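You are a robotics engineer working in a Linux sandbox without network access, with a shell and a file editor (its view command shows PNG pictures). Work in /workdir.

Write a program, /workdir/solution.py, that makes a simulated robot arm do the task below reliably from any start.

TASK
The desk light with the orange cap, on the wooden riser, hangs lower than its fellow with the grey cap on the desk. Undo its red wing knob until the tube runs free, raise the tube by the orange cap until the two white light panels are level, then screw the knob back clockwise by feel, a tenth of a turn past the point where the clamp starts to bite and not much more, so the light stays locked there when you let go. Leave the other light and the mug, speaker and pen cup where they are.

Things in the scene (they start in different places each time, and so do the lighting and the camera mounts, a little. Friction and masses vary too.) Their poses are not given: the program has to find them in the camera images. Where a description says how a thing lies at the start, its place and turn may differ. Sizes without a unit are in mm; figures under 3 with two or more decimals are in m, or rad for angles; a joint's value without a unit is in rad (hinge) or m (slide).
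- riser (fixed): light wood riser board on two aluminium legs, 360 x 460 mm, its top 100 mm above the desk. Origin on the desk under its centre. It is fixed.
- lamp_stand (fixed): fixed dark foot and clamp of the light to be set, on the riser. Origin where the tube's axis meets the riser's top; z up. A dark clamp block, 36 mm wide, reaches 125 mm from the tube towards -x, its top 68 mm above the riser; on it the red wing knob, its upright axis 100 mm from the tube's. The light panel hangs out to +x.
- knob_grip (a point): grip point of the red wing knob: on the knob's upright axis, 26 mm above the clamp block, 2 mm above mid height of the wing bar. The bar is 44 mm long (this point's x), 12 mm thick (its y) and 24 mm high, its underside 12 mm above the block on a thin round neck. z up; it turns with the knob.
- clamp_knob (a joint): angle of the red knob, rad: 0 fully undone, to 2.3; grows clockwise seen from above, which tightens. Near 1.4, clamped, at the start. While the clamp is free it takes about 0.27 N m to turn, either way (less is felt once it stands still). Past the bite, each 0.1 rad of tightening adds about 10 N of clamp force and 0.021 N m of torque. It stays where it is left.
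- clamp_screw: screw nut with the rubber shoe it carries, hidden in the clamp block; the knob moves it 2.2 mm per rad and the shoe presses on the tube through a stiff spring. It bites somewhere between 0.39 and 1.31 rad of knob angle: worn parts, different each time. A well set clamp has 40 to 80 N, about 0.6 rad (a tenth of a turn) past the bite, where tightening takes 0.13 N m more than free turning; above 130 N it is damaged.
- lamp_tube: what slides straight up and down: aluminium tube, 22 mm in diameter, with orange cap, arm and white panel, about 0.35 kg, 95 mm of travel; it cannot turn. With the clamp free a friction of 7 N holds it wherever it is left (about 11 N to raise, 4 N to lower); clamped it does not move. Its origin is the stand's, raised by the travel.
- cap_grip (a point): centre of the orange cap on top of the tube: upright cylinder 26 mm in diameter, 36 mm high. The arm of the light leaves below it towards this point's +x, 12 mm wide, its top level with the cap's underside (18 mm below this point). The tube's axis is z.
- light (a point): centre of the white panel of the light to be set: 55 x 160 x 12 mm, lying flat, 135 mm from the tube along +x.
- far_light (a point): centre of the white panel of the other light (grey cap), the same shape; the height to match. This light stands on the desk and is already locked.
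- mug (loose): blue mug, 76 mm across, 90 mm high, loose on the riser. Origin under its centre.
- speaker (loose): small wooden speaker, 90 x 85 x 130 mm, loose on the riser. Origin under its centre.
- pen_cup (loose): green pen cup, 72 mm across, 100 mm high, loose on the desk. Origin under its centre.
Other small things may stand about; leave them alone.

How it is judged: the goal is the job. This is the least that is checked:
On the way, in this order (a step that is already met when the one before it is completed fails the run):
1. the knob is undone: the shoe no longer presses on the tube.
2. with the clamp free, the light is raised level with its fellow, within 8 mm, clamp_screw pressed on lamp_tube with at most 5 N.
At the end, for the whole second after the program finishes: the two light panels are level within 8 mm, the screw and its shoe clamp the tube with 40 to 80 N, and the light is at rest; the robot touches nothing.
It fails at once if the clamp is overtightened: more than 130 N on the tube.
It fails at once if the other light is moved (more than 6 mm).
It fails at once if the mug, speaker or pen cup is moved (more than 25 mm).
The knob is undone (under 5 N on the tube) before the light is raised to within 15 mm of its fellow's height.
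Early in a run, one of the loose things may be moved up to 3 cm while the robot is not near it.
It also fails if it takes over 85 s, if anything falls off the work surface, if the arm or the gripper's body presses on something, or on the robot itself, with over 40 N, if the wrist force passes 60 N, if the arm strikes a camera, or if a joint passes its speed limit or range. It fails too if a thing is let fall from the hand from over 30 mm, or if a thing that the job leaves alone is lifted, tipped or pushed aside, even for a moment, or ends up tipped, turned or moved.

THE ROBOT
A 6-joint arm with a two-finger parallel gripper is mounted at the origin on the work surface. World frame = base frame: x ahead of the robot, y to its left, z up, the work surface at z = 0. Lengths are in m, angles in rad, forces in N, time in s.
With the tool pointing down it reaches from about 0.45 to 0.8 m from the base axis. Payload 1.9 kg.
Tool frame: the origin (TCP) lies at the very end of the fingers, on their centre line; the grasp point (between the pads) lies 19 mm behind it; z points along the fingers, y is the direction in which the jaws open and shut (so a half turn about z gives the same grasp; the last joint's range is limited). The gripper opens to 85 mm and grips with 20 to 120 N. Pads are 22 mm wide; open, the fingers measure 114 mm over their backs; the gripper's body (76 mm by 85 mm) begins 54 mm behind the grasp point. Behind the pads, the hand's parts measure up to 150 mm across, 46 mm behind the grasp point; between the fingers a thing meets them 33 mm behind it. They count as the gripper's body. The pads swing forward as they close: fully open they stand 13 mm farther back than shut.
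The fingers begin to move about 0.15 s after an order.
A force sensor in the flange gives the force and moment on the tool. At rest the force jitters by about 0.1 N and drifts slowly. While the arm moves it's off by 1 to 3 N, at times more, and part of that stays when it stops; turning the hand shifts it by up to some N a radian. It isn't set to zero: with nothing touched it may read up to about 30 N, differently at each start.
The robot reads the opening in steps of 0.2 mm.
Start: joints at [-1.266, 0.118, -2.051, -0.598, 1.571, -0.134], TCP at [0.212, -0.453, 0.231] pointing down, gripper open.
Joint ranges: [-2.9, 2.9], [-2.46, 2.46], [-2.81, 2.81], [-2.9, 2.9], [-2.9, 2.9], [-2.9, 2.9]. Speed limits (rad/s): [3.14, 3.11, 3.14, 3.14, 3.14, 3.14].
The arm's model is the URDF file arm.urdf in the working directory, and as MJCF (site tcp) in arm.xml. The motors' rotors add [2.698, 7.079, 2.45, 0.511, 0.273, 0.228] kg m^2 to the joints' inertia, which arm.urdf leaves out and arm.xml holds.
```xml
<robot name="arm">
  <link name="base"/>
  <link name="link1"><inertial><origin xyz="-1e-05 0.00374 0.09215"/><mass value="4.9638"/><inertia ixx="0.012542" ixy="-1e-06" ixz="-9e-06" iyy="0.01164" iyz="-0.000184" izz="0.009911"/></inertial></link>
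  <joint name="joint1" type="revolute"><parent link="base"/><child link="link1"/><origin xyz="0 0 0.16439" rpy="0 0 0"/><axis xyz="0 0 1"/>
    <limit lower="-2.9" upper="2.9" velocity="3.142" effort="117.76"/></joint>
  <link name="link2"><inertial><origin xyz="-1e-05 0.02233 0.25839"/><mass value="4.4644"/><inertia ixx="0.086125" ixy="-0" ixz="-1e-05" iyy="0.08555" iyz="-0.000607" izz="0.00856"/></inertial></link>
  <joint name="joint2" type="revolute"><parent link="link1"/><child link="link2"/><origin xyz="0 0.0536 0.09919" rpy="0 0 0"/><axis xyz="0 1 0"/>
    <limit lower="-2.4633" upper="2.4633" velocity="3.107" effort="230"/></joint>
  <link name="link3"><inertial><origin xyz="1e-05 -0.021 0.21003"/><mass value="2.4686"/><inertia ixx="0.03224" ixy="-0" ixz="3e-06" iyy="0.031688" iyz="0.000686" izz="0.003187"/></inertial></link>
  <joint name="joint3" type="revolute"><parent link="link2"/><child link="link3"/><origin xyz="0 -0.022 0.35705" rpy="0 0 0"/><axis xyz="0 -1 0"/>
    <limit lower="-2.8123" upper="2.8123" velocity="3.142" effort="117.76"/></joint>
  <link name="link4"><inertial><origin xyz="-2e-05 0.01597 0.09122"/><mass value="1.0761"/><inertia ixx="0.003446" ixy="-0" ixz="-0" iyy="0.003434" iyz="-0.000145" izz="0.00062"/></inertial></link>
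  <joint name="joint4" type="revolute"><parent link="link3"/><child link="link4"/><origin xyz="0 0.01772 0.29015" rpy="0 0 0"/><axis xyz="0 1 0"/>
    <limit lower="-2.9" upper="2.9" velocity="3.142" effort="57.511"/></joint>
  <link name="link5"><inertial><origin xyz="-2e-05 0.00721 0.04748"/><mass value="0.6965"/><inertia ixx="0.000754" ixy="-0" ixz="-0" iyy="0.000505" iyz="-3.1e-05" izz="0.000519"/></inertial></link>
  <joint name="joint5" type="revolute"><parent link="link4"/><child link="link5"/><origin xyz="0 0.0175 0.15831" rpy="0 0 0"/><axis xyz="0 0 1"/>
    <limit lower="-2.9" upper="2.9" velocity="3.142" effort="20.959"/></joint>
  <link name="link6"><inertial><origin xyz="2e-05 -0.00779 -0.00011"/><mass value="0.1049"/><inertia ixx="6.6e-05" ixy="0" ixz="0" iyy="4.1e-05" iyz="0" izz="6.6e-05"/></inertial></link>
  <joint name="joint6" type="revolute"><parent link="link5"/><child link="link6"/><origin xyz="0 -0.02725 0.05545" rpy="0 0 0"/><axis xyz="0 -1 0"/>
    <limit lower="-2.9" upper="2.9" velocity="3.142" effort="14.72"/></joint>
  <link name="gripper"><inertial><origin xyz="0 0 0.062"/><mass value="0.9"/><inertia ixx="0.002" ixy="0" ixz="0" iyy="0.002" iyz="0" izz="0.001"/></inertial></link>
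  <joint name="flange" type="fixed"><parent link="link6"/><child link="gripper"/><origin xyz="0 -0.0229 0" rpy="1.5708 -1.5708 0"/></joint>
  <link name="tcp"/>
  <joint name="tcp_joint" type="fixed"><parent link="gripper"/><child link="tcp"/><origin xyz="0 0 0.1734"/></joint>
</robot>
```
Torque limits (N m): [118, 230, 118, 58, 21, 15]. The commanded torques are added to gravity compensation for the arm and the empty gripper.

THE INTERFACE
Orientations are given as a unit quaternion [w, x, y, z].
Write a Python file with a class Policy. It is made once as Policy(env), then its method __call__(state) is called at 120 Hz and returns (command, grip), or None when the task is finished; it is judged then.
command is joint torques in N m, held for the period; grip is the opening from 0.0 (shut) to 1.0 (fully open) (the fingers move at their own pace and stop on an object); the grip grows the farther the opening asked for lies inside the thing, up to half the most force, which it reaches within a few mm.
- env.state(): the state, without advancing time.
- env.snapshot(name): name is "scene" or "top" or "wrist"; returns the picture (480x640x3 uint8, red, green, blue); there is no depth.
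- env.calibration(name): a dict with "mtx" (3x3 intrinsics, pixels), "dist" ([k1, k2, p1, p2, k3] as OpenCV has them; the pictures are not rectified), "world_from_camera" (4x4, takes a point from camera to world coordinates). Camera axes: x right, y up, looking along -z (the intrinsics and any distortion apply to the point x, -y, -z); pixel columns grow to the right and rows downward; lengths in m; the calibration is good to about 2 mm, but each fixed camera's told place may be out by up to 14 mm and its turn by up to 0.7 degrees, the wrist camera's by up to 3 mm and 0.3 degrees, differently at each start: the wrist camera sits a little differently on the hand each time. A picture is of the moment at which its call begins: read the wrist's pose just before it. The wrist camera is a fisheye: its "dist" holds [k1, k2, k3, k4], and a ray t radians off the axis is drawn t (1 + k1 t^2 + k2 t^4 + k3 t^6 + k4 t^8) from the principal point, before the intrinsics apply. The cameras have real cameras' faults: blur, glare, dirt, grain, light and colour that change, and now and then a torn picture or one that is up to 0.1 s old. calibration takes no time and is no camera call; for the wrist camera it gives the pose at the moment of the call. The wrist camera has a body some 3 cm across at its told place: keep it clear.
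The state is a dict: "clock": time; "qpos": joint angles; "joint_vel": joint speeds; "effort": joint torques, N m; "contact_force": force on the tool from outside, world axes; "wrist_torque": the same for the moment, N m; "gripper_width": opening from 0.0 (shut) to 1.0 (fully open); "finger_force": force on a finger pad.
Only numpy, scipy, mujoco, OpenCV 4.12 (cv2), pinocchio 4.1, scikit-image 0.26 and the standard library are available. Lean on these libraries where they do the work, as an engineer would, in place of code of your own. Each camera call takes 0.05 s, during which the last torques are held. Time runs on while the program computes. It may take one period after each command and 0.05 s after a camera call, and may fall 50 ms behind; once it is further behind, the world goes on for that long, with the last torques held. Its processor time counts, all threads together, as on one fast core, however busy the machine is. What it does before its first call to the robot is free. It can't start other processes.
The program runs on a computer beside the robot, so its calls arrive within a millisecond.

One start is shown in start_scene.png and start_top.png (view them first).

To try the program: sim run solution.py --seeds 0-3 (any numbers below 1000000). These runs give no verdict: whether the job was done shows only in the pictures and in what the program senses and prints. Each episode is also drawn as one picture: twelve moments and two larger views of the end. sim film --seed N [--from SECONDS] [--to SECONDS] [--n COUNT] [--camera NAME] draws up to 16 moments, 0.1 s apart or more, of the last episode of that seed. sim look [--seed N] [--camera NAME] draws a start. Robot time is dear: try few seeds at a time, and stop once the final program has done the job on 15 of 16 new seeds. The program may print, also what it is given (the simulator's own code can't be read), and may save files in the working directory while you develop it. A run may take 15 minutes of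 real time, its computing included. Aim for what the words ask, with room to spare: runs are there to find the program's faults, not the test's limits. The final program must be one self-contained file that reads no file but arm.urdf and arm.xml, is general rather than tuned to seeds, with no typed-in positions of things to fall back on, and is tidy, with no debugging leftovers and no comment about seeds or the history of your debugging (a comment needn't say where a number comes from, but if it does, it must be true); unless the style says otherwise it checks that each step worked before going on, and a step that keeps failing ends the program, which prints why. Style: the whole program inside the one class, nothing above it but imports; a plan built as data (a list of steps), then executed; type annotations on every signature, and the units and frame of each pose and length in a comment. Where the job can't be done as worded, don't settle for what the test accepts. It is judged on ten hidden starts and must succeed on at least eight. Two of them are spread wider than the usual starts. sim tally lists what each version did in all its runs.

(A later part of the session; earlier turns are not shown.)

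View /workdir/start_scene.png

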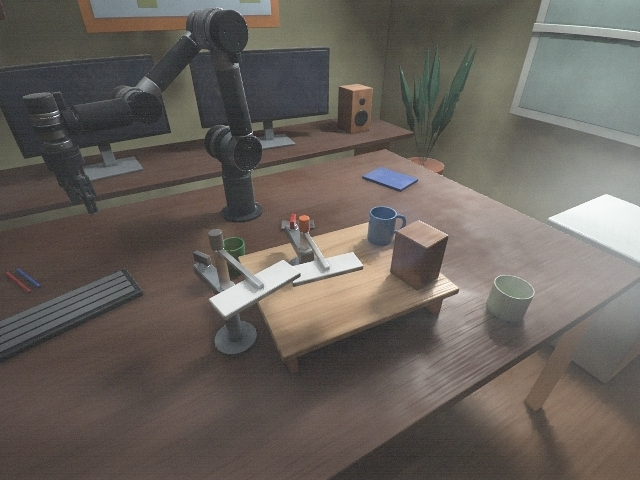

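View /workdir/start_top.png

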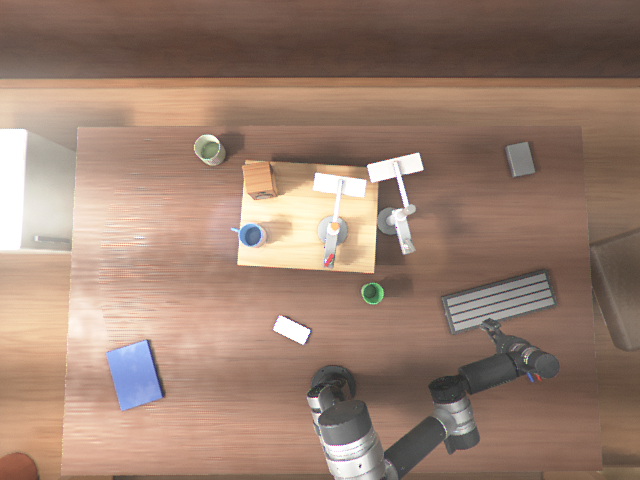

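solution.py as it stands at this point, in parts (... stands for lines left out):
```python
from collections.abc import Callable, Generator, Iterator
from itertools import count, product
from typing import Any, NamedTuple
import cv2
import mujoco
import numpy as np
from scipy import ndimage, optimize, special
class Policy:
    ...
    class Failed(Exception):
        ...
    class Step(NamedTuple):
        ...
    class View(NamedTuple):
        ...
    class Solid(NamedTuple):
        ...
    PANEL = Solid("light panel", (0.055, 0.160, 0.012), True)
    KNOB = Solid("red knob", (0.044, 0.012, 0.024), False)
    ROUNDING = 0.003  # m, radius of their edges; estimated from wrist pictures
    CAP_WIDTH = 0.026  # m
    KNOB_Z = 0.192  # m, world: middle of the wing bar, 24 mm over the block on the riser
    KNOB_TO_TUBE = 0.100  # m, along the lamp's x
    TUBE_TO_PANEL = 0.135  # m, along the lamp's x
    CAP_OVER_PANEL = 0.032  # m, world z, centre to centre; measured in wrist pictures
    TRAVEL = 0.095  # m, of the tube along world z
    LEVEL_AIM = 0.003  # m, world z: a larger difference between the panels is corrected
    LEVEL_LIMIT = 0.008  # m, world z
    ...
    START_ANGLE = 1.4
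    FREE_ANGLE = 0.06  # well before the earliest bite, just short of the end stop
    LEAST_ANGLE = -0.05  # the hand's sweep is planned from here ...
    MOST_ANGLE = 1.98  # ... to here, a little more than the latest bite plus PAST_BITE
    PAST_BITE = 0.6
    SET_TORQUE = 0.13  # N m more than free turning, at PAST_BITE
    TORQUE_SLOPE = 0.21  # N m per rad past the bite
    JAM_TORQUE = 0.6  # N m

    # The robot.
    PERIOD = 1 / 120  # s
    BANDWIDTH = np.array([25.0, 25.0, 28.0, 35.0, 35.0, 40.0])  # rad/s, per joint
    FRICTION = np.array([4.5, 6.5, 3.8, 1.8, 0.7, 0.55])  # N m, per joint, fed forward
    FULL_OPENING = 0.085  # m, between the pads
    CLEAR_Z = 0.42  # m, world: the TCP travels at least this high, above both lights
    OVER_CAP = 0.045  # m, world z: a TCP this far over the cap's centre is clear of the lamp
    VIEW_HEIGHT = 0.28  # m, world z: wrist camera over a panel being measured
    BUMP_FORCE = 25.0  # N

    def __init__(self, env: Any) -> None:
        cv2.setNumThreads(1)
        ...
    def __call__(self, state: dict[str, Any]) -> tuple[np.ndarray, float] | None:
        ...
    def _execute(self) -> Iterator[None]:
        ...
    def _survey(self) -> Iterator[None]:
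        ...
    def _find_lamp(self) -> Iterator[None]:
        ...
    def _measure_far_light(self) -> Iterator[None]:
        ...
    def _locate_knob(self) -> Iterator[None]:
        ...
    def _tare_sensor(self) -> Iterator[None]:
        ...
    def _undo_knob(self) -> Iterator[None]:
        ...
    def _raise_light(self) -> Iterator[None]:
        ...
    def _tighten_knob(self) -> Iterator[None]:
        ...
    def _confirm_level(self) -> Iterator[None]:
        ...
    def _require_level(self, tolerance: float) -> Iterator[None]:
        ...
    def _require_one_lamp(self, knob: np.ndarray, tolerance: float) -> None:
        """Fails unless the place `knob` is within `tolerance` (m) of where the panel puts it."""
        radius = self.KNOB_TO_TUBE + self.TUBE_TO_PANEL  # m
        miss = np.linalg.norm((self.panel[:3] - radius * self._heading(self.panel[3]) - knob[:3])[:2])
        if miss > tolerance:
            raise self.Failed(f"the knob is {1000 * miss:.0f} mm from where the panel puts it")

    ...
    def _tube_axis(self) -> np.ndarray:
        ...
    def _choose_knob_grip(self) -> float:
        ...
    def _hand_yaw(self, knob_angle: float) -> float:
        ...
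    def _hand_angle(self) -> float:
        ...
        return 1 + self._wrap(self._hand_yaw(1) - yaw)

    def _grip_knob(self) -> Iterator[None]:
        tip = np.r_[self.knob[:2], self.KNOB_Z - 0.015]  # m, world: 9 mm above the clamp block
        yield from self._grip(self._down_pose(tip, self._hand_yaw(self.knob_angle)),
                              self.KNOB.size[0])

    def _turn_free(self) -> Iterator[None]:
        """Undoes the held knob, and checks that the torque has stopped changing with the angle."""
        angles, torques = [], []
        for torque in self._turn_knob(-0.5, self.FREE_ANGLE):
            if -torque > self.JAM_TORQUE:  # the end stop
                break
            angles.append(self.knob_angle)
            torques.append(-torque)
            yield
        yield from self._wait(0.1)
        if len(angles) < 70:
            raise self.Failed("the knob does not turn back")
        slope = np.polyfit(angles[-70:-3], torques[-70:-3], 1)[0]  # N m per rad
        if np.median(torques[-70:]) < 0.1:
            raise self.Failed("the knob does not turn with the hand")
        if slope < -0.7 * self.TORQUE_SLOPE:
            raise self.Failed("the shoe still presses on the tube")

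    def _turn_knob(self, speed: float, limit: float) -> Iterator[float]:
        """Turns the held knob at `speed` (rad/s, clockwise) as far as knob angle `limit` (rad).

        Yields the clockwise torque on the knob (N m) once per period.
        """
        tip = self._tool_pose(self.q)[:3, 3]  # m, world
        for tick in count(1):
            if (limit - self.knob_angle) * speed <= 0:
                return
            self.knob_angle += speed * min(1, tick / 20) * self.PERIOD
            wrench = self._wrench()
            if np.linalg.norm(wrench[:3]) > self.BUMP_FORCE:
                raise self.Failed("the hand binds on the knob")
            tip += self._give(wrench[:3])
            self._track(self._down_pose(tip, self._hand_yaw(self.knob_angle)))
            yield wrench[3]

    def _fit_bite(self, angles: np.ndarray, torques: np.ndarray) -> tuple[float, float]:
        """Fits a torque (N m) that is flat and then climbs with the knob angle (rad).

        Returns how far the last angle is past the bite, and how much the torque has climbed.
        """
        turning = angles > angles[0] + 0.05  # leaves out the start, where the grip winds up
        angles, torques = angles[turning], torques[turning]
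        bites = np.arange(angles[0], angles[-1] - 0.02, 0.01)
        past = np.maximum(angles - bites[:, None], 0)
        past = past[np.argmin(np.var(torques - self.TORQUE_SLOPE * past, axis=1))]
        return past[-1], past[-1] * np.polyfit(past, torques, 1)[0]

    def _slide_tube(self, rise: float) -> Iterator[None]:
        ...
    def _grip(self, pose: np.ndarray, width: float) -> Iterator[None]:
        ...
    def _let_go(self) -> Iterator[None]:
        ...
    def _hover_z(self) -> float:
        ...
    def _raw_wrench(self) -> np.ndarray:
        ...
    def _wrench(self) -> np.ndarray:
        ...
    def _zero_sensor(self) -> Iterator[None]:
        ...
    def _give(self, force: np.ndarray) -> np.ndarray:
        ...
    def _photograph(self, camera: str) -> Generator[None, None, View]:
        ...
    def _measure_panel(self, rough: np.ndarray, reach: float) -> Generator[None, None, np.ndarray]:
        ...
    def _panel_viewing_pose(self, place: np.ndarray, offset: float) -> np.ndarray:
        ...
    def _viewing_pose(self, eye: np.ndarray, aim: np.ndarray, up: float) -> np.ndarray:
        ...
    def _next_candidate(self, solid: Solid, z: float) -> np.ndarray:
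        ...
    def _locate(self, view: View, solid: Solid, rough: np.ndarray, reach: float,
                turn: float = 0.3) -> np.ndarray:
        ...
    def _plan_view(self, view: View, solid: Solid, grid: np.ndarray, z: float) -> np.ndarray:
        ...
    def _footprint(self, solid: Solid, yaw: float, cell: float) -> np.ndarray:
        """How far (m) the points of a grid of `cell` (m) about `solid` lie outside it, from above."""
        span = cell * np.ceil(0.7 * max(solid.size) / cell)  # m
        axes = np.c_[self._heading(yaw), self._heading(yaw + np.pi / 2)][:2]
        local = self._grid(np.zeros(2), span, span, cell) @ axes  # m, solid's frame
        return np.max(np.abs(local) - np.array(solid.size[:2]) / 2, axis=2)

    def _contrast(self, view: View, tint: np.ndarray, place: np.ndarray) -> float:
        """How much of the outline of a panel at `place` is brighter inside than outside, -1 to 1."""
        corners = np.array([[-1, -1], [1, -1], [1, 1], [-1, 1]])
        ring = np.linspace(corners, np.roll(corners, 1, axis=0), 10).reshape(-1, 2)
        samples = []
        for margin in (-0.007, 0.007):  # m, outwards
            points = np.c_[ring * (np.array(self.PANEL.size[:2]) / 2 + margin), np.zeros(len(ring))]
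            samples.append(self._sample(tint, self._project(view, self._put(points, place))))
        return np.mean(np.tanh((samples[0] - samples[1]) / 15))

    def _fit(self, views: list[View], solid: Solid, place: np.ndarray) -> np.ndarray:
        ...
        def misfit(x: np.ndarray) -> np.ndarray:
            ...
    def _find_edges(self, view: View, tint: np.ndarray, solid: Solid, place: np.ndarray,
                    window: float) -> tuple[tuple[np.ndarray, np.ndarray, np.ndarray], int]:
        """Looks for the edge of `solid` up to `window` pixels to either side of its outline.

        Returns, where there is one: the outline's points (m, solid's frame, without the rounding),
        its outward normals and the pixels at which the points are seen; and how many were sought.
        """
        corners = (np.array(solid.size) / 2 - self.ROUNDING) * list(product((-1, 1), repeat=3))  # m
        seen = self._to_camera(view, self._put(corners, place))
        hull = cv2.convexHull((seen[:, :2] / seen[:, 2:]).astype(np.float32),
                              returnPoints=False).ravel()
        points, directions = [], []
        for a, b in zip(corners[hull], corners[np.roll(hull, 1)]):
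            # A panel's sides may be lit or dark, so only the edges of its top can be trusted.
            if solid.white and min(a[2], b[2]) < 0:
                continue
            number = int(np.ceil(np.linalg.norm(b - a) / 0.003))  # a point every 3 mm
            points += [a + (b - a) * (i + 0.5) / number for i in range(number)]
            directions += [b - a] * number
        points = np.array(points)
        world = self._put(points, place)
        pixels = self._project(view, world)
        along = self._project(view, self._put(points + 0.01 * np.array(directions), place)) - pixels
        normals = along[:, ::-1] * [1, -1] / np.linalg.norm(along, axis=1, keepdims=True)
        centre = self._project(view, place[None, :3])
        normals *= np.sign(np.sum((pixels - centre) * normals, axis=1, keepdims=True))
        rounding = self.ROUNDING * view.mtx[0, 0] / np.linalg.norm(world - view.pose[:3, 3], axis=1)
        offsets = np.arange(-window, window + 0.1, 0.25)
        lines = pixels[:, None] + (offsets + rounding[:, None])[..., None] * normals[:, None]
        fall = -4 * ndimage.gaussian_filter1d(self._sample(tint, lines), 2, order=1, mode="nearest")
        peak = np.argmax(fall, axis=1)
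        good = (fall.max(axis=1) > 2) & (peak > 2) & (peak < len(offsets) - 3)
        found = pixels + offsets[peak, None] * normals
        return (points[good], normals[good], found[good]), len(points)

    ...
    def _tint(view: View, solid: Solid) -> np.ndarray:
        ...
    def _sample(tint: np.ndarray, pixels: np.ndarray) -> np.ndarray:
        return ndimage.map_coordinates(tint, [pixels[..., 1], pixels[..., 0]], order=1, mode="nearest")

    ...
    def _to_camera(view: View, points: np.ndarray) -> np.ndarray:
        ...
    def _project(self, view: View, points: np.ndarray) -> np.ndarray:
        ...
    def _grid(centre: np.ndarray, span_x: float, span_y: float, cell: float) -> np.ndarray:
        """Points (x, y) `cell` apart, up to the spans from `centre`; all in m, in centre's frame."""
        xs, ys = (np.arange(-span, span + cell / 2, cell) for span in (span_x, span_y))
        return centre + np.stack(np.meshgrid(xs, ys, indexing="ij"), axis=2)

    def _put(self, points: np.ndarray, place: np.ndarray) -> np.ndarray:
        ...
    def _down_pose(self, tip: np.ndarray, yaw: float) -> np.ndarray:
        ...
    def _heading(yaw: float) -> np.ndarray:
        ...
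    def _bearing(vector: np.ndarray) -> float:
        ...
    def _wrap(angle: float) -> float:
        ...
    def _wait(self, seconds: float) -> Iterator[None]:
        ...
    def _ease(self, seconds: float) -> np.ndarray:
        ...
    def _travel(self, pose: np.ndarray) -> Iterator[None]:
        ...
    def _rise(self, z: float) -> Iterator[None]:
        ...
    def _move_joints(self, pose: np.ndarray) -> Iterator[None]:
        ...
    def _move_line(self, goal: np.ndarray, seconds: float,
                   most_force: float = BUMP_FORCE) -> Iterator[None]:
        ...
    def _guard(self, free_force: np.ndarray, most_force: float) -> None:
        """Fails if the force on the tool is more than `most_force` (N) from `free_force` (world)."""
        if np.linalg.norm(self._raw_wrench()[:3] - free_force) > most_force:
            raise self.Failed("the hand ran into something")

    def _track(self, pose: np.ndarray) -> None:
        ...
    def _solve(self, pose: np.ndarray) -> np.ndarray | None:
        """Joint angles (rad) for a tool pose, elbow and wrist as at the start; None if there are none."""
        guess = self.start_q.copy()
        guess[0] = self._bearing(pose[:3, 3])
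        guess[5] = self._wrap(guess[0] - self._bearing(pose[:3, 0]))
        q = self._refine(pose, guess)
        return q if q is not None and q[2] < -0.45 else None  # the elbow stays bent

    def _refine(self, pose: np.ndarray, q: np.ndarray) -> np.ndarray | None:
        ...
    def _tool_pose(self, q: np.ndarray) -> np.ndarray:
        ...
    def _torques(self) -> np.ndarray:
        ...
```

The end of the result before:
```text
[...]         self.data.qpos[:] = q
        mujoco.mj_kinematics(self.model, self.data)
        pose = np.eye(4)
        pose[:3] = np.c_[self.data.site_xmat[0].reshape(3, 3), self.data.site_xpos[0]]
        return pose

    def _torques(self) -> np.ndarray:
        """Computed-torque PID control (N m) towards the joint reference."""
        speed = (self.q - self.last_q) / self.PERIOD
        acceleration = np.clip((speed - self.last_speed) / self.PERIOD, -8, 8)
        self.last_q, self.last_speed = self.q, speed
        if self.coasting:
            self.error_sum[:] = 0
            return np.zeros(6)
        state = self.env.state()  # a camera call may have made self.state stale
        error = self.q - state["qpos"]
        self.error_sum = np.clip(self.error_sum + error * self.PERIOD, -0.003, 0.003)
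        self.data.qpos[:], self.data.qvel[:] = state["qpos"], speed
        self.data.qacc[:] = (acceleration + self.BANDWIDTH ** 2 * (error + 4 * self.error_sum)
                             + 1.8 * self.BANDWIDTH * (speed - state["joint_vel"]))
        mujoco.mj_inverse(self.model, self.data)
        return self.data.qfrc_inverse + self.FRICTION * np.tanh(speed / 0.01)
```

```bash
cd /workdir; python - <<'E'
s=open('solution.py').read()
def rep(a,b):
    global s
    assert s.count(a)==1,a
    s=s.replace(a,b)
def between(a,b,new):
    global s
    i=s.index(a); j=s.index(b,i); s=s[:i]+new+s[j:]
between("    def _turn_free","    def _turn_knob",'''    def _turn_free(self) -> Iterator[None]:
        """Undoes the held knob, and checks by the torque that the shoe has left the tube."""
        angles, torques = [], []
        for torque in self._turn_knob(-0.5, self.FREE_ANGLE):
            if torque < -self.JAM_TORQUE:  # the end stop
                break
            angles.append(self.knob_angle)
            torques.append(torque)
            yield
        yield from self._wait(0.1)
        if len(angles) < 70:
            raise self.Failed("the knob does not turn back")
        if np.median(torques[-50:]) > -0.1:
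            raise self.Failed("the knob does not turn with the hand")
        # In order of rising angle, without the first periods, in which the grip winds up.
        past, _ = self._fit_bite(np.flip(angles[20:]), np.flip(torques[20:]))
        bite = angles[20] - past
        if bite - self.knob_angle < 0.1:
            raise self.Failed("the shoe still presses on the tube")
        print(f"undone to {self.knob_angle:.2f} rad; the shoe let go at {bite:.2f} rad")

''')
rep("# leaves out the start, where the grip winds up","# near the turning point the torque is unsteady")
rep("# m, world: the TCP travels at least this high, above both lights","# m, world: a TCP this high is above both lights")
rep("        miss = np.linalg.norm((self.panel[:3] - radius * self._heading(self.panel[3]) - knob[:3])[:2])\n","        expected = self.panel[:2] - radius * self._heading(self.panel[3])[:2]  # m, world\n        miss = np.linalg.norm(expected - knob[:2])  # m\n")
rep('"""How far (m) the points of a grid of `cell` (m) about `solid` lie outside it, from above."""','"""How far (m) each point of a grid of `cell` (m) about `solid` lies outside it in plan."""')
rep('"""How much of the outline of a panel at `place` is brighter inside than outside, -1 to 1."""','"""How much of the outline of a panel at `place` is brighter on its inner side, -1 to 1."""')
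rep("        return ndimage.map_coordinates(tint, [pixels[..., 1], pixels[..., 0]], order=1, mode=\"nearest\")","        rows_columns = [pixels[..., 1], pixels[..., 0]]\n        return ndimage.map_coordinates(tint, rows_columns, order=1, mode=\"nearest\")")
rep('"""Points (x, y) `cell` apart, up to the spans from `centre`; all in m, in centre\'s frame."""','"""Points (x, y) `cell` apart, up to the spans from `centre`; all in m, world axes."""')
rep('"""Fails if the force on the tool is more than `most_force` (N) from `free_force` (world)."""','"""Fails if the force on the tool is over `most_force` from `free_force` (N, world)."""')
rep('"""Joint angles (rad) for a tool pose, elbow and wrist as at the start; None if there are none."""','"""Joint angles (rad) for a tool pose, elbow and wrist as at the start, if it has any."""')
rep("        points = np.array(points)\n        world = self._put(points, place)\n","        points = np.array(points)  # m, solid's frame\n        world = self._put(points, place)  # m, world\n")
rep("offsets = np.arange(-window, window + 0.1, 0.25)","offsets = np.arange(-window, window + 0.1, 0.25)  # pixels")
open('solution.py','w').write(s)
import pickle,glob,numpy as np
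exec(s)
for f in sorted(glob.glob('data/r_*')):
    L=pickle.load(open(f,'rb'))['L']; U=L[L[:,2]<0]; T=L[L[:,2]>0]
    if len(T):
        U=U[20:-3]; print(round(U[0,3]-Policy._fit_bite(None,U[::-1,3],U[::-1,7])[0],2), round(T[-1,3]-Policy._fit_bite(None,T[:,3],T[:,7])[0],2))
E
sed -n 283,400p solution.py; sim run solution.py --seeds 100-103
```

```text

        The bar is held by its ends. Held by its flats, either the wrist camera would sweep through
        the raised cap, or the last joint through its limit. Of the two ways round, this takes the
        one within the joint's range that keeps the camera farther from the cap.
        """
        angles = np.linspace(self.LEAST_ANGLE, self.MOST_ANGLE, 12)
        choices = []
        for side in (-1, 1):
            undone_yaw = self.knob[3] + side * np.pi / 2 + self.START_ANGLE
            poses = [self._down_pose(self.knob[:3], undone_yaw - angle) for angle in angles]
            solutions = [self._solve(pose) for pose in poses]
            if any(q is None for q in solutions) or np.any(np.diff(np.array(solutions)[:, 5]) < 0):
                continue
            cameras = np.array([(pose @ self.camera_mount)[:2, 3] for pose in poses])  # m, world
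            choices.append((np.linalg.norm(cameras - self._tube_axis(), axis=1).min(), undone_yaw))
        if not choices:
            raise self.Failed("the wrist cannot make the whole turn of the knob")
        return max(choices)[1]

    def _hand_yaw(self, knob_angle: float) -> float:
        """The yaw (rad, world) of the hand that holds the knob at this angle."""
        return self.undone_yaw - knob_angle

    def _hand_angle(self) -> float:
        """The knob angle (rad) that goes with the hand's present yaw."""
        yaw = self._bearing(self._tool_pose(self.state["qpos"])[:3, 0])
        return 1 + self._wrap(self._hand_yaw(1) - yaw)

    def _grip_knob(self) -> Iterator[None]:
        tip = np.r_[self.knob[:2], self.KNOB_Z - 0.015]  # m, world: 9 mm above the clamp block
        yield from self._grip(self._down_pose(tip, self._hand_yaw(self.knob_angle)),
                              self.KNOB.size[0])

    def _turn_free(self) -> Iterator[None]:
        """Undoes the held knob, and checks by the torque that the shoe has left the tube."""
        angles, torques = [], []
        for torque in self._turn_knob(-0.5, self.FREE_ANGLE):
            if torque < -self.JAM_TORQUE:  # the end stop
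                break
            angles.append(self.knob_angle)
            torques.append(torque)
            yield
        yield from self._wait(0.1)
        if len(angles) < 70:
            raise self.Failed("the knob does not turn back")
        if np.median(torques[-50:]) > -0.1:
            raise self.Failed("the knob does not turn with the hand")
        # In order of rising angle, without the first periods, in which the grip winds up.
        past, _ = self._fit_bite(np.flip(angles[20:]), np.flip(torques[20:]))
        bite = angles[20] - past
        if bite - self.knob_angle < 0.1:
            raise self.Failed("the shoe still presses on the tube")
        print(f"undone to {self.knob_angle:.2f} rad; the shoe let go at {bite:.2f} rad")

    def _turn_knob(self, speed: float, limit: float) -> Iterator[float]:
        """Turns the held knob at `speed` (rad/s, clockwise) as far as knob angle `limit` (rad).

        Yields the clockwise torque on the knob (N m) once per period.
        """
        tip = self._tool_pose(self.q)[:3, 3]  # m, world
        for tick in count(1):
            if (limit - self.knob_angle) * speed <= 0:
                return
            self.knob_angle += speed * min(1, tick / 20) * self.PERIOD
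            wrench = self._wrench()
            if np.linalg.norm(wrench[:3]) > self.BUMP_FORCE:
                raise self.Failed("the hand binds on the knob")
            tip += self._give(wrench[:3])
            self._track(self._down_pose(tip, self._hand_yaw(self.knob_angle)))
            yield wrench[3]

    def _fit_bite(self, angles: np.ndarray, torques: np.ndarray) -> tuple[float, float]:
        """Fits a torque (N m) that is flat and then climbs with the knob angle (rad).

        Returns how far the last angle is past the bite, and how much the torque has climbed.
        """
        turning = angles > angles[0] + 0.05  # near the turning point the torque is unsteady
        angles, torques = angles[turning], torques[turning]
        bites = np.arange(angles[0], angles[-1] - 0.02, 0.01)
        past = np.maximum(angles - bites[:, None], 0)
        past = past[np.argmin(np.var(torques - self.TORQUE_SLOPE * past, axis=1))]
        return past[-1], past[-1] * np.polyfit(past, torques, 1)[0]

    def _slide_tube(self, rise: float) -> Iterator[None]:
        """Moves the held cap by `rise` (m, world z), giving way sideways."""
        pose = self._tool_pose(self.q)
        start_z, panel_z = pose[2, 3], self.panel[2]  # m, world
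        for share in self._ease(0.6 + abs(rise) / 0.04):
            force = self._wrench()[:3]
            if np.linalg.norm(force) > self.BUMP_FORCE:
                raise self.Failed("the tube does not run free")
            pose[:2, 3] += self._give(force)[:2]
            pose[2, 3] = start_z + share * rise
            self.panel[2] = panel_z + share * rise
            self._track(pose)
            yield
        yield from self._wait(0.3)

    def _grip(self, pose: np.ndarray, width: float) -> Iterator[None]:
        """Comes down to the tool pose and closes softly on a thing `width` (m) across."""
        self.opening = self.release_opening = width + 0.018  # m
        above = pose.copy()
        above[2, 3] = self._hover_z()
        yield from self._rise(above[2, 3])
        yield from self._move_joints(above)
        yield from self._move_line(pose, 0.5 + (above[2, 3] - pose[2, 3]) / 0.15, most_force=12.0)
        yield from self._wait(0.2)
        yield from self._zero_sensor()
        pose = pose.copy()
        openings = np.r_[np.linspace(width + 0.008, width - 0.012, 120), np.zeros(50)]  # m
        for opening in openings:
            self.opening = opening
            pose[:3, 3] += self._give(self._wrench()[:3])
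            self._track(pose)
            yield
        held = self.state["gripper_width"] * self.FULL_OPENING  # m
        if abs(held - width) > 0.004 or self.state["finger_force"] < 15:
            raise self.Failed(f"the fingers closed to {held:.3f} m on a thing of {width:.3f} m")
seed 100: ran (58.92 s, 0.9 s of it while the program computed)
  peaks (forces smoothed over 0.04 s; joint_speed as a share of its limit): {'wrist_N': 14.65, 'joint_speed': 0.7}
  printed:
    the light must rise 51.8 mm, to a height of 0.255 m
    undone to 0.06 rad; the shoe let go at 0.59 rad
    the panel is -0.2 mm from level
    clamped 0.62 rad past the bite at 0.58 rad, 0.127 N m more than free turning
    the panel is -0.3 mm from level
    done after 57.6 s
seed 101: ran (58.99 s, 0.89 s of it while the program computed)
  peaks (forces smoothed over 0.04 s; joint_speed as a share of its limit): {'wrist_N': 16.31, 'joint_speed': 0.7}
  printed:
    the light must rise 71.1 mm, to a height of 0.275 m
    undone to 0.06 rad; the shoe let go at 0.55 rad
    the panel is +0.3 mm from level
    clamped 0.59 rad past the bite at 0.49 rad, 0.133 N m more than free turning
    the panel is +0.1 mm from level
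    done after 57.7 s
seed 102: ran (59.19 s, 0.92 s of it while the program computed)
  peaks (forces smoothed over 0.04 s; joint_speed as a share of its limit): {'wrist_N': 20.66, 'joint_speed': 0.71}
  printed:
    the light must rise 62.0 mm, to a height of 0.259 m
    undone to 0.06 rad; the shoe let go at 0.75 rad
    the panel is +0.0 mm from level
    clamped 0.62 rad past the bite at 0.77 rad, 0.131 N m more than free turning
    the panel is +0.1 mm from level
    done after 57.9 s
seed 103: ran (57.3 s, 0.95 s of it while the program computed)
  peaks (forces smoothed over 0.04 s; joint_speed as a share of its limit): {'wrist_N': 17.09, 'joint_speed': 0.7}
  printed:
    the light must rise 44.9 mm, to a height of 0.242 m
    undone to 0.06 rad; the shoe let go at 0.97 rad
    the panel is +0.5 mm from level
    clamped 0.61 rad past the bite at 0.95 rad, 0.129 N m more than free turning
    the panel is +0.6 mm from level
    done after 56.0 s
seed 100 drawn, picture: /workdir/pics/film_20_100.png
seed 101 drawn, picture: /workdir/pics/film_20_101.png
seed 102 drawn, picture: /workdir/pics/film_20_102.png
seed 103 drawn, picture: /workdir/pics/film_20_103.png
4 run
Traceback (most recent call last):
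  File "<stdin>", line 48, in <module>
  File "<string>", line 363, in _fit_bite
AttributeError: 'NoneType' object has no attribute 'TORQUE_SLOPE'
```

```bash
cd /workdir; sim run solution.py --seeds 104-109 | grep -v drawn
```

View /workdir/pics/film_20_101.png

```text
seed 104: ran (56.42 s, 0.94 s of it while the program computed)
  peaks (forces smoothed over 0.04 s; joint_speed as a share of its limit): {'wrist_N': 16.32, 'joint_speed': 0.7}
  printed:
    the light must rise 62.4 mm, to a height of 0.266 m
    undone to 0.06 rad; the shoe let go at 0.84 rad
    the panel is -0.1 mm from level
    clamped 0.61 rad past the bite at 0.83 rad, 0.128 N m more than free turning
    the panel is -0.2 mm from level
    done after 55.1 s
seed 105: ran (57.38 s, 0.88 s of it while the program computed)
  peaks (forces smoothed over 0.04 s; joint_speed as a share of its limit): {'wrist_N': 15.2, 'joint_speed': 0.7}
  printed:
    the light must rise 51.7 mm, to a height of 0.255 m
    undone to 0.06 rad; the shoe let go at 1.04 rad
    the panel is +0.2 mm from level
    clamped 0.60 rad past the bite at 1.07 rad, 0.132 N m more than free turning
    the panel is +0.3 mm from level
    done after 56.1 s
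seed 106: ran (60.11 s, 0.94 s of it while the program computed)
  peaks (forces smoothed over 0.04 s; joint_speed as a share of its limit): {'wrist_N': 14.57, 'joint_speed': 0.7}
  printed:
    the light must rise 68.2 mm, to a height of 0.272 m
    undone to 0.06 rad; the shoe let go at 1.30 rad
    the panel is +0.1 mm from level
    clamped 0.62 rad past the bite at 1.34 rad, 0.130 N m more than free turning
    the panel is -0.0 mm from level
    done after 58.8 s
seed 107: ran (56.13 s, 0.91 s of it while the program computed)
  peaks (forces smoothed over 0.04 s; joint_speed as a share of its limit): {'wrist_N': 21.62, 'joint_speed': 0.7}
  printed:
    the light must rise 53.6 mm, to a height of 0.251 m
    undone to 0.06 rad; the shoe let go at 0.51 rad
    the panel is +0.6 mm from level
    clamped 0.62 rad past the bite at 0.55 rad, 0.127 N m more than free turning
    the panel is +0.3 mm from level
    done after 54.8 s
seed 108: ran (54.93 s, 0.87 s of it while the program computed)
  peaks (forces smoothed over 0.04 s; joint_speed as a share of its limit): {'wrist_N': 12.87, 'joint_speed': 0.7}
  printed:
    the light must rise 49.3 mm, to a height of 0.259 m
    undone to 0.06 rad; the shoe let go at 0.62 rad
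    the panel is +0.4 mm from level
    clamped 0.61 rad past the bite at 0.64 rad, 0.129 N m more than free turning
    the panel is +0.6 mm from level
    done after 53.6 s
seed 109: ran (57.49 s, 0.88 s of it while the program computed)
  peaks (forces smoothed over 0.04 s; joint_speed as a share of its limit): {'wrist_N': 19.62, 'joint_speed': 0.7}
  printed:
    the light must rise 55.5 mm, to a height of 0.266 m
    undone to 0.06 rad; the shoe let go at 1.22 rad
    the panel is -0.2 mm from level
    clamped 0.60 rad past the bite at 1.17 rad, 0.132 N m more than free turning
    the panel is -0.1 mm from level
    done after 56.2 s
6 run
```

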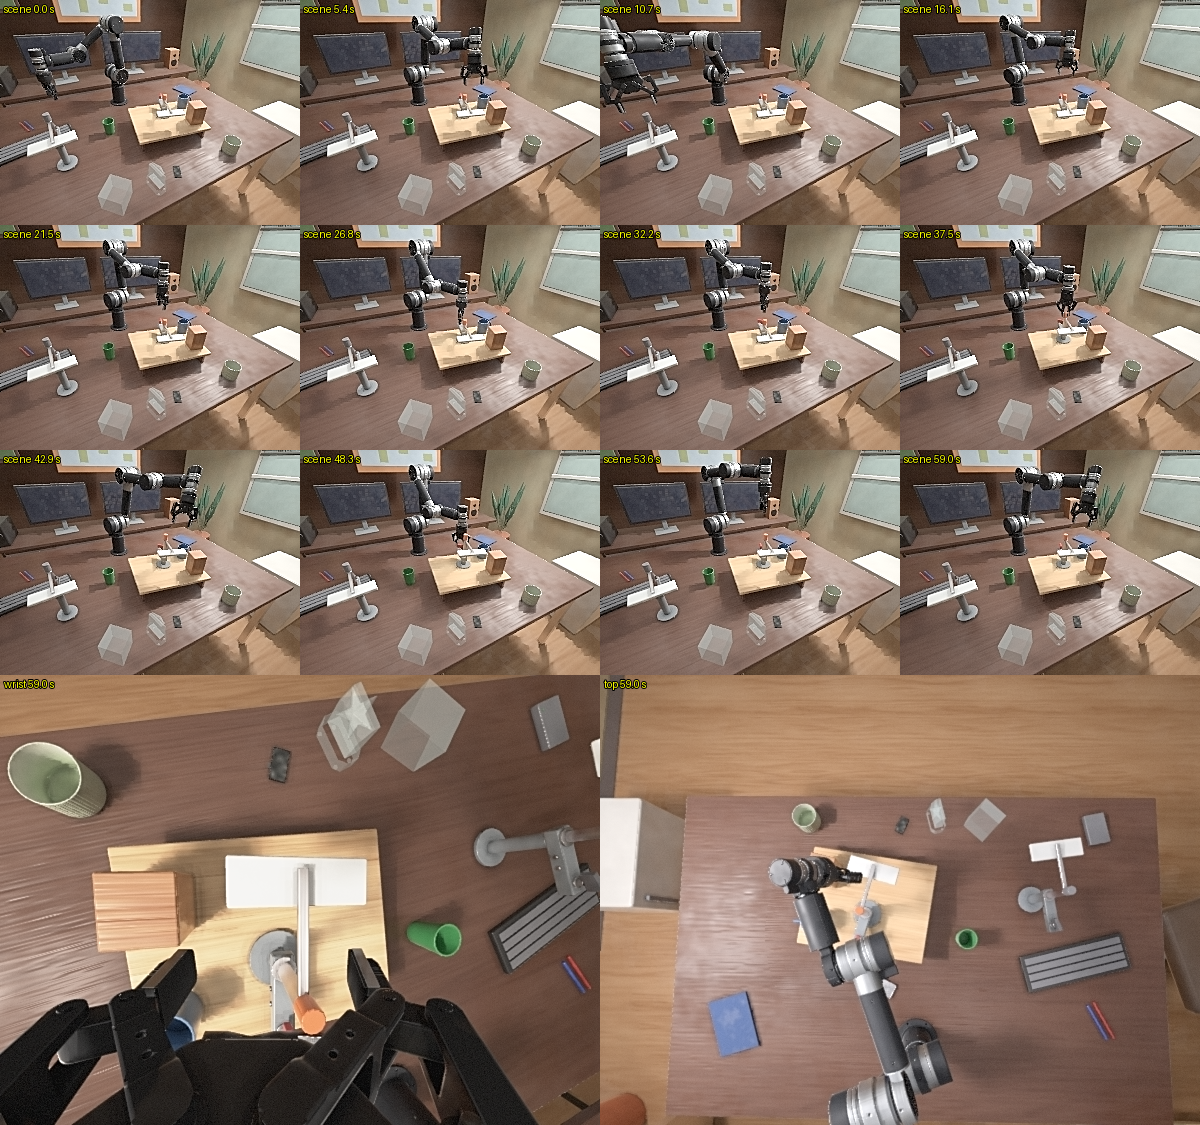

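```bash
cd /workdir; sim film --seed 106 --from 50.5 --to 54 --n 4 --camera scene | awk '{print $2}' | xargs -I{} cp {} m.png; sim run solution.py --seeds 110-115 | grep -v drawn; sim tally
```

View /workdir/m.png

```text
seed 110: ran (56.08 s, 0.89 s of it while the program computed)
  peaks (forces smoothed over 0.04 s; joint_speed as a share of its limit): {'wrist_N': 12.34, 'joint_speed': 0.7}
  printed:
    the light must rise 58.1 mm, to a height of 0.267 m
    undone to 0.06 rad; the shoe let go at 0.73 rad
    the panel is -0.3 mm from level
    clamped 0.62 rad past the bite at 0.74 rad, 0.131 N m more than free turning
    the panel is -0.1 mm from level
    done after 54.8 s
seed 111: ran (55.97 s, 0.92 s of it while the program computed)
  peaks (forces smoothed over 0.04 s; joint_speed as a share of its limit): {'wrist_N': 15.3, 'joint_speed': 0.7}
  printed:
    the light must rise 50.7 mm, to a height of 0.249 m
    undone to 0.06 rad; the shoe let go at 0.45 rad
    the panel is +0.0 mm from level
    clamped 0.62 rad past the bite at 0.45 rad, 0.131 N m more than free turning
    the panel is -0.1 mm from level
    done after 54.7 s
seed 112: ran (61.03 s, 0.92 s of it while the program computed)
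  peaks (forces smoothed over 0.04 s; joint_speed as a share of its limit): {'wrist_N': 20.15, 'joint_speed': 0.7}
  printed:
    the light must rise 53.7 mm, to a height of 0.258 m
    undone to 0.06 rad; the shoe let go at 1.28 rad
    the panel is +0.3 mm from level
    clamped 0.61 rad past the bite at 1.32 rad, 0.132 N m more than free turning
    the panel is +0.4 mm from level
    done after 59.7 s
seed 113: ran (60.56 s, 0.9 s of it while the program computed)
  peaks (forces smoothed over 0.04 s; joint_speed as a share of its limit): {'wrist_N': 23.0, 'joint_speed': 0.7}
  printed:
    the light must rise 52.8 mm, to a height of 0.259 m
    undone to 0.06 rad; the shoe let go at 1.20 rad
    the panel is -0.3 mm from level
    clamped 0.62 rad past the bite at 1.23 rad, 0.125 N m more than free turning
    the panel is -0.4 mm from level
    done after 59.3 s
seed 114: ran (57.89 s, 0.86 s of it while the program computed)
  peaks (forces smoothed over 0.04 s; joint_speed as a share of its limit): {'wrist_N': 15.9, 'joint_speed': 0.7}
  printed:
    the light must rise 48.0 mm, to a height of 0.244 m
    undone to 0.06 rad; the shoe let go at 1.07 rad
    the panel is -0.1 mm from level
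    clamped 0.60 rad past the bite at 1.09 rad, 0.129 N m more than free turning
    the panel is -0.1 mm from level
    done after 56.6 s
seed 115: ran (59.46 s, 0.86 s of it while the program computed)
  peaks (forces smoothed over 0.04 s; joint_speed as a share of its limit): {'wrist_N': 21.71, 'joint_speed': 0.7}
  printed:
    the light must rise 36.5 mm, to a height of 0.241 m
    undone to 0.06 rad; the shoe let go at 1.14 rad
    the panel is -0.5 mm from level
    clamped 0.62 rad past the bite at 1.26 rad, 0.130 N m more than free turning
    the panel is -0.7 mm from level
    done after 58.2 s
6 run
version 1, dev/p0.py: 1 runs, on seeds 0; peak wrist force 0 N, highest fall 0 mm, largest shift of a thing to be left alone 0 mm
version 2, dev/collect.py: 1 runs, on seeds 9; peak wrist force 0 N, highest fall 0 mm, largest shift of a thing to be left alone 0 mm
version 3, dev/collect.py: 1 runs, on seeds 9; peak wrist force 3 N, highest fall 0 mm, largest shift of a thing to be left alone 0 mm
version 4, dev/collect.py: 3 runs, on seeds 2,9,11; peak wrist force 3 N, highest fall 0 mm, largest shift of a thing to be left alone 0 mm
version 5, dev/dbg.py: 1 runs, on seeds 2; peak wrist force 3 N, highest fall 0 mm, largest shift of a thing to be left alone 0 mm
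version 6, dev/dbg.py: 1 runs, on seeds 2; peak wrist force 18 N, highest fall 0 mm, largest shift of a thing to be left alone 0 mm
version 7, dev/dbg.py: 3 runs, on seeds 0,9,11; peak wrist force 12 N, highest fall 0 mm, largest shift of a thing to be left alone 0 mm
version 8, dev/dbg.py: 5 runs, on seeds 0,6,38,66,77; peak wrist force 19 N, highest fall 0 mm, largest shift of a thing to be left alone 0 mm
version 9, solution.py as it stands: 16 runs, on seeds 100-115; peak wrist force 23 N, highest fall 0 mm, largest shift of a thing to be left alone 0 mm
```

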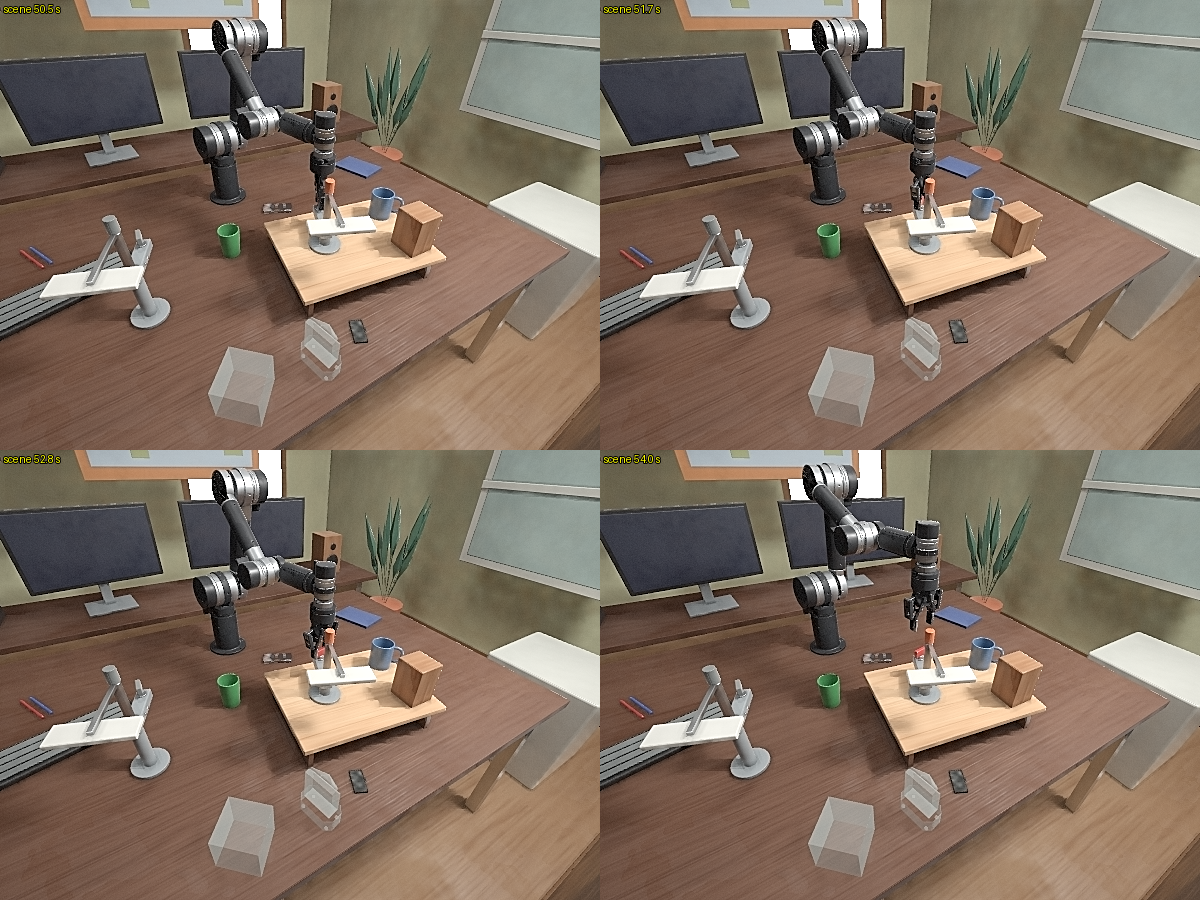

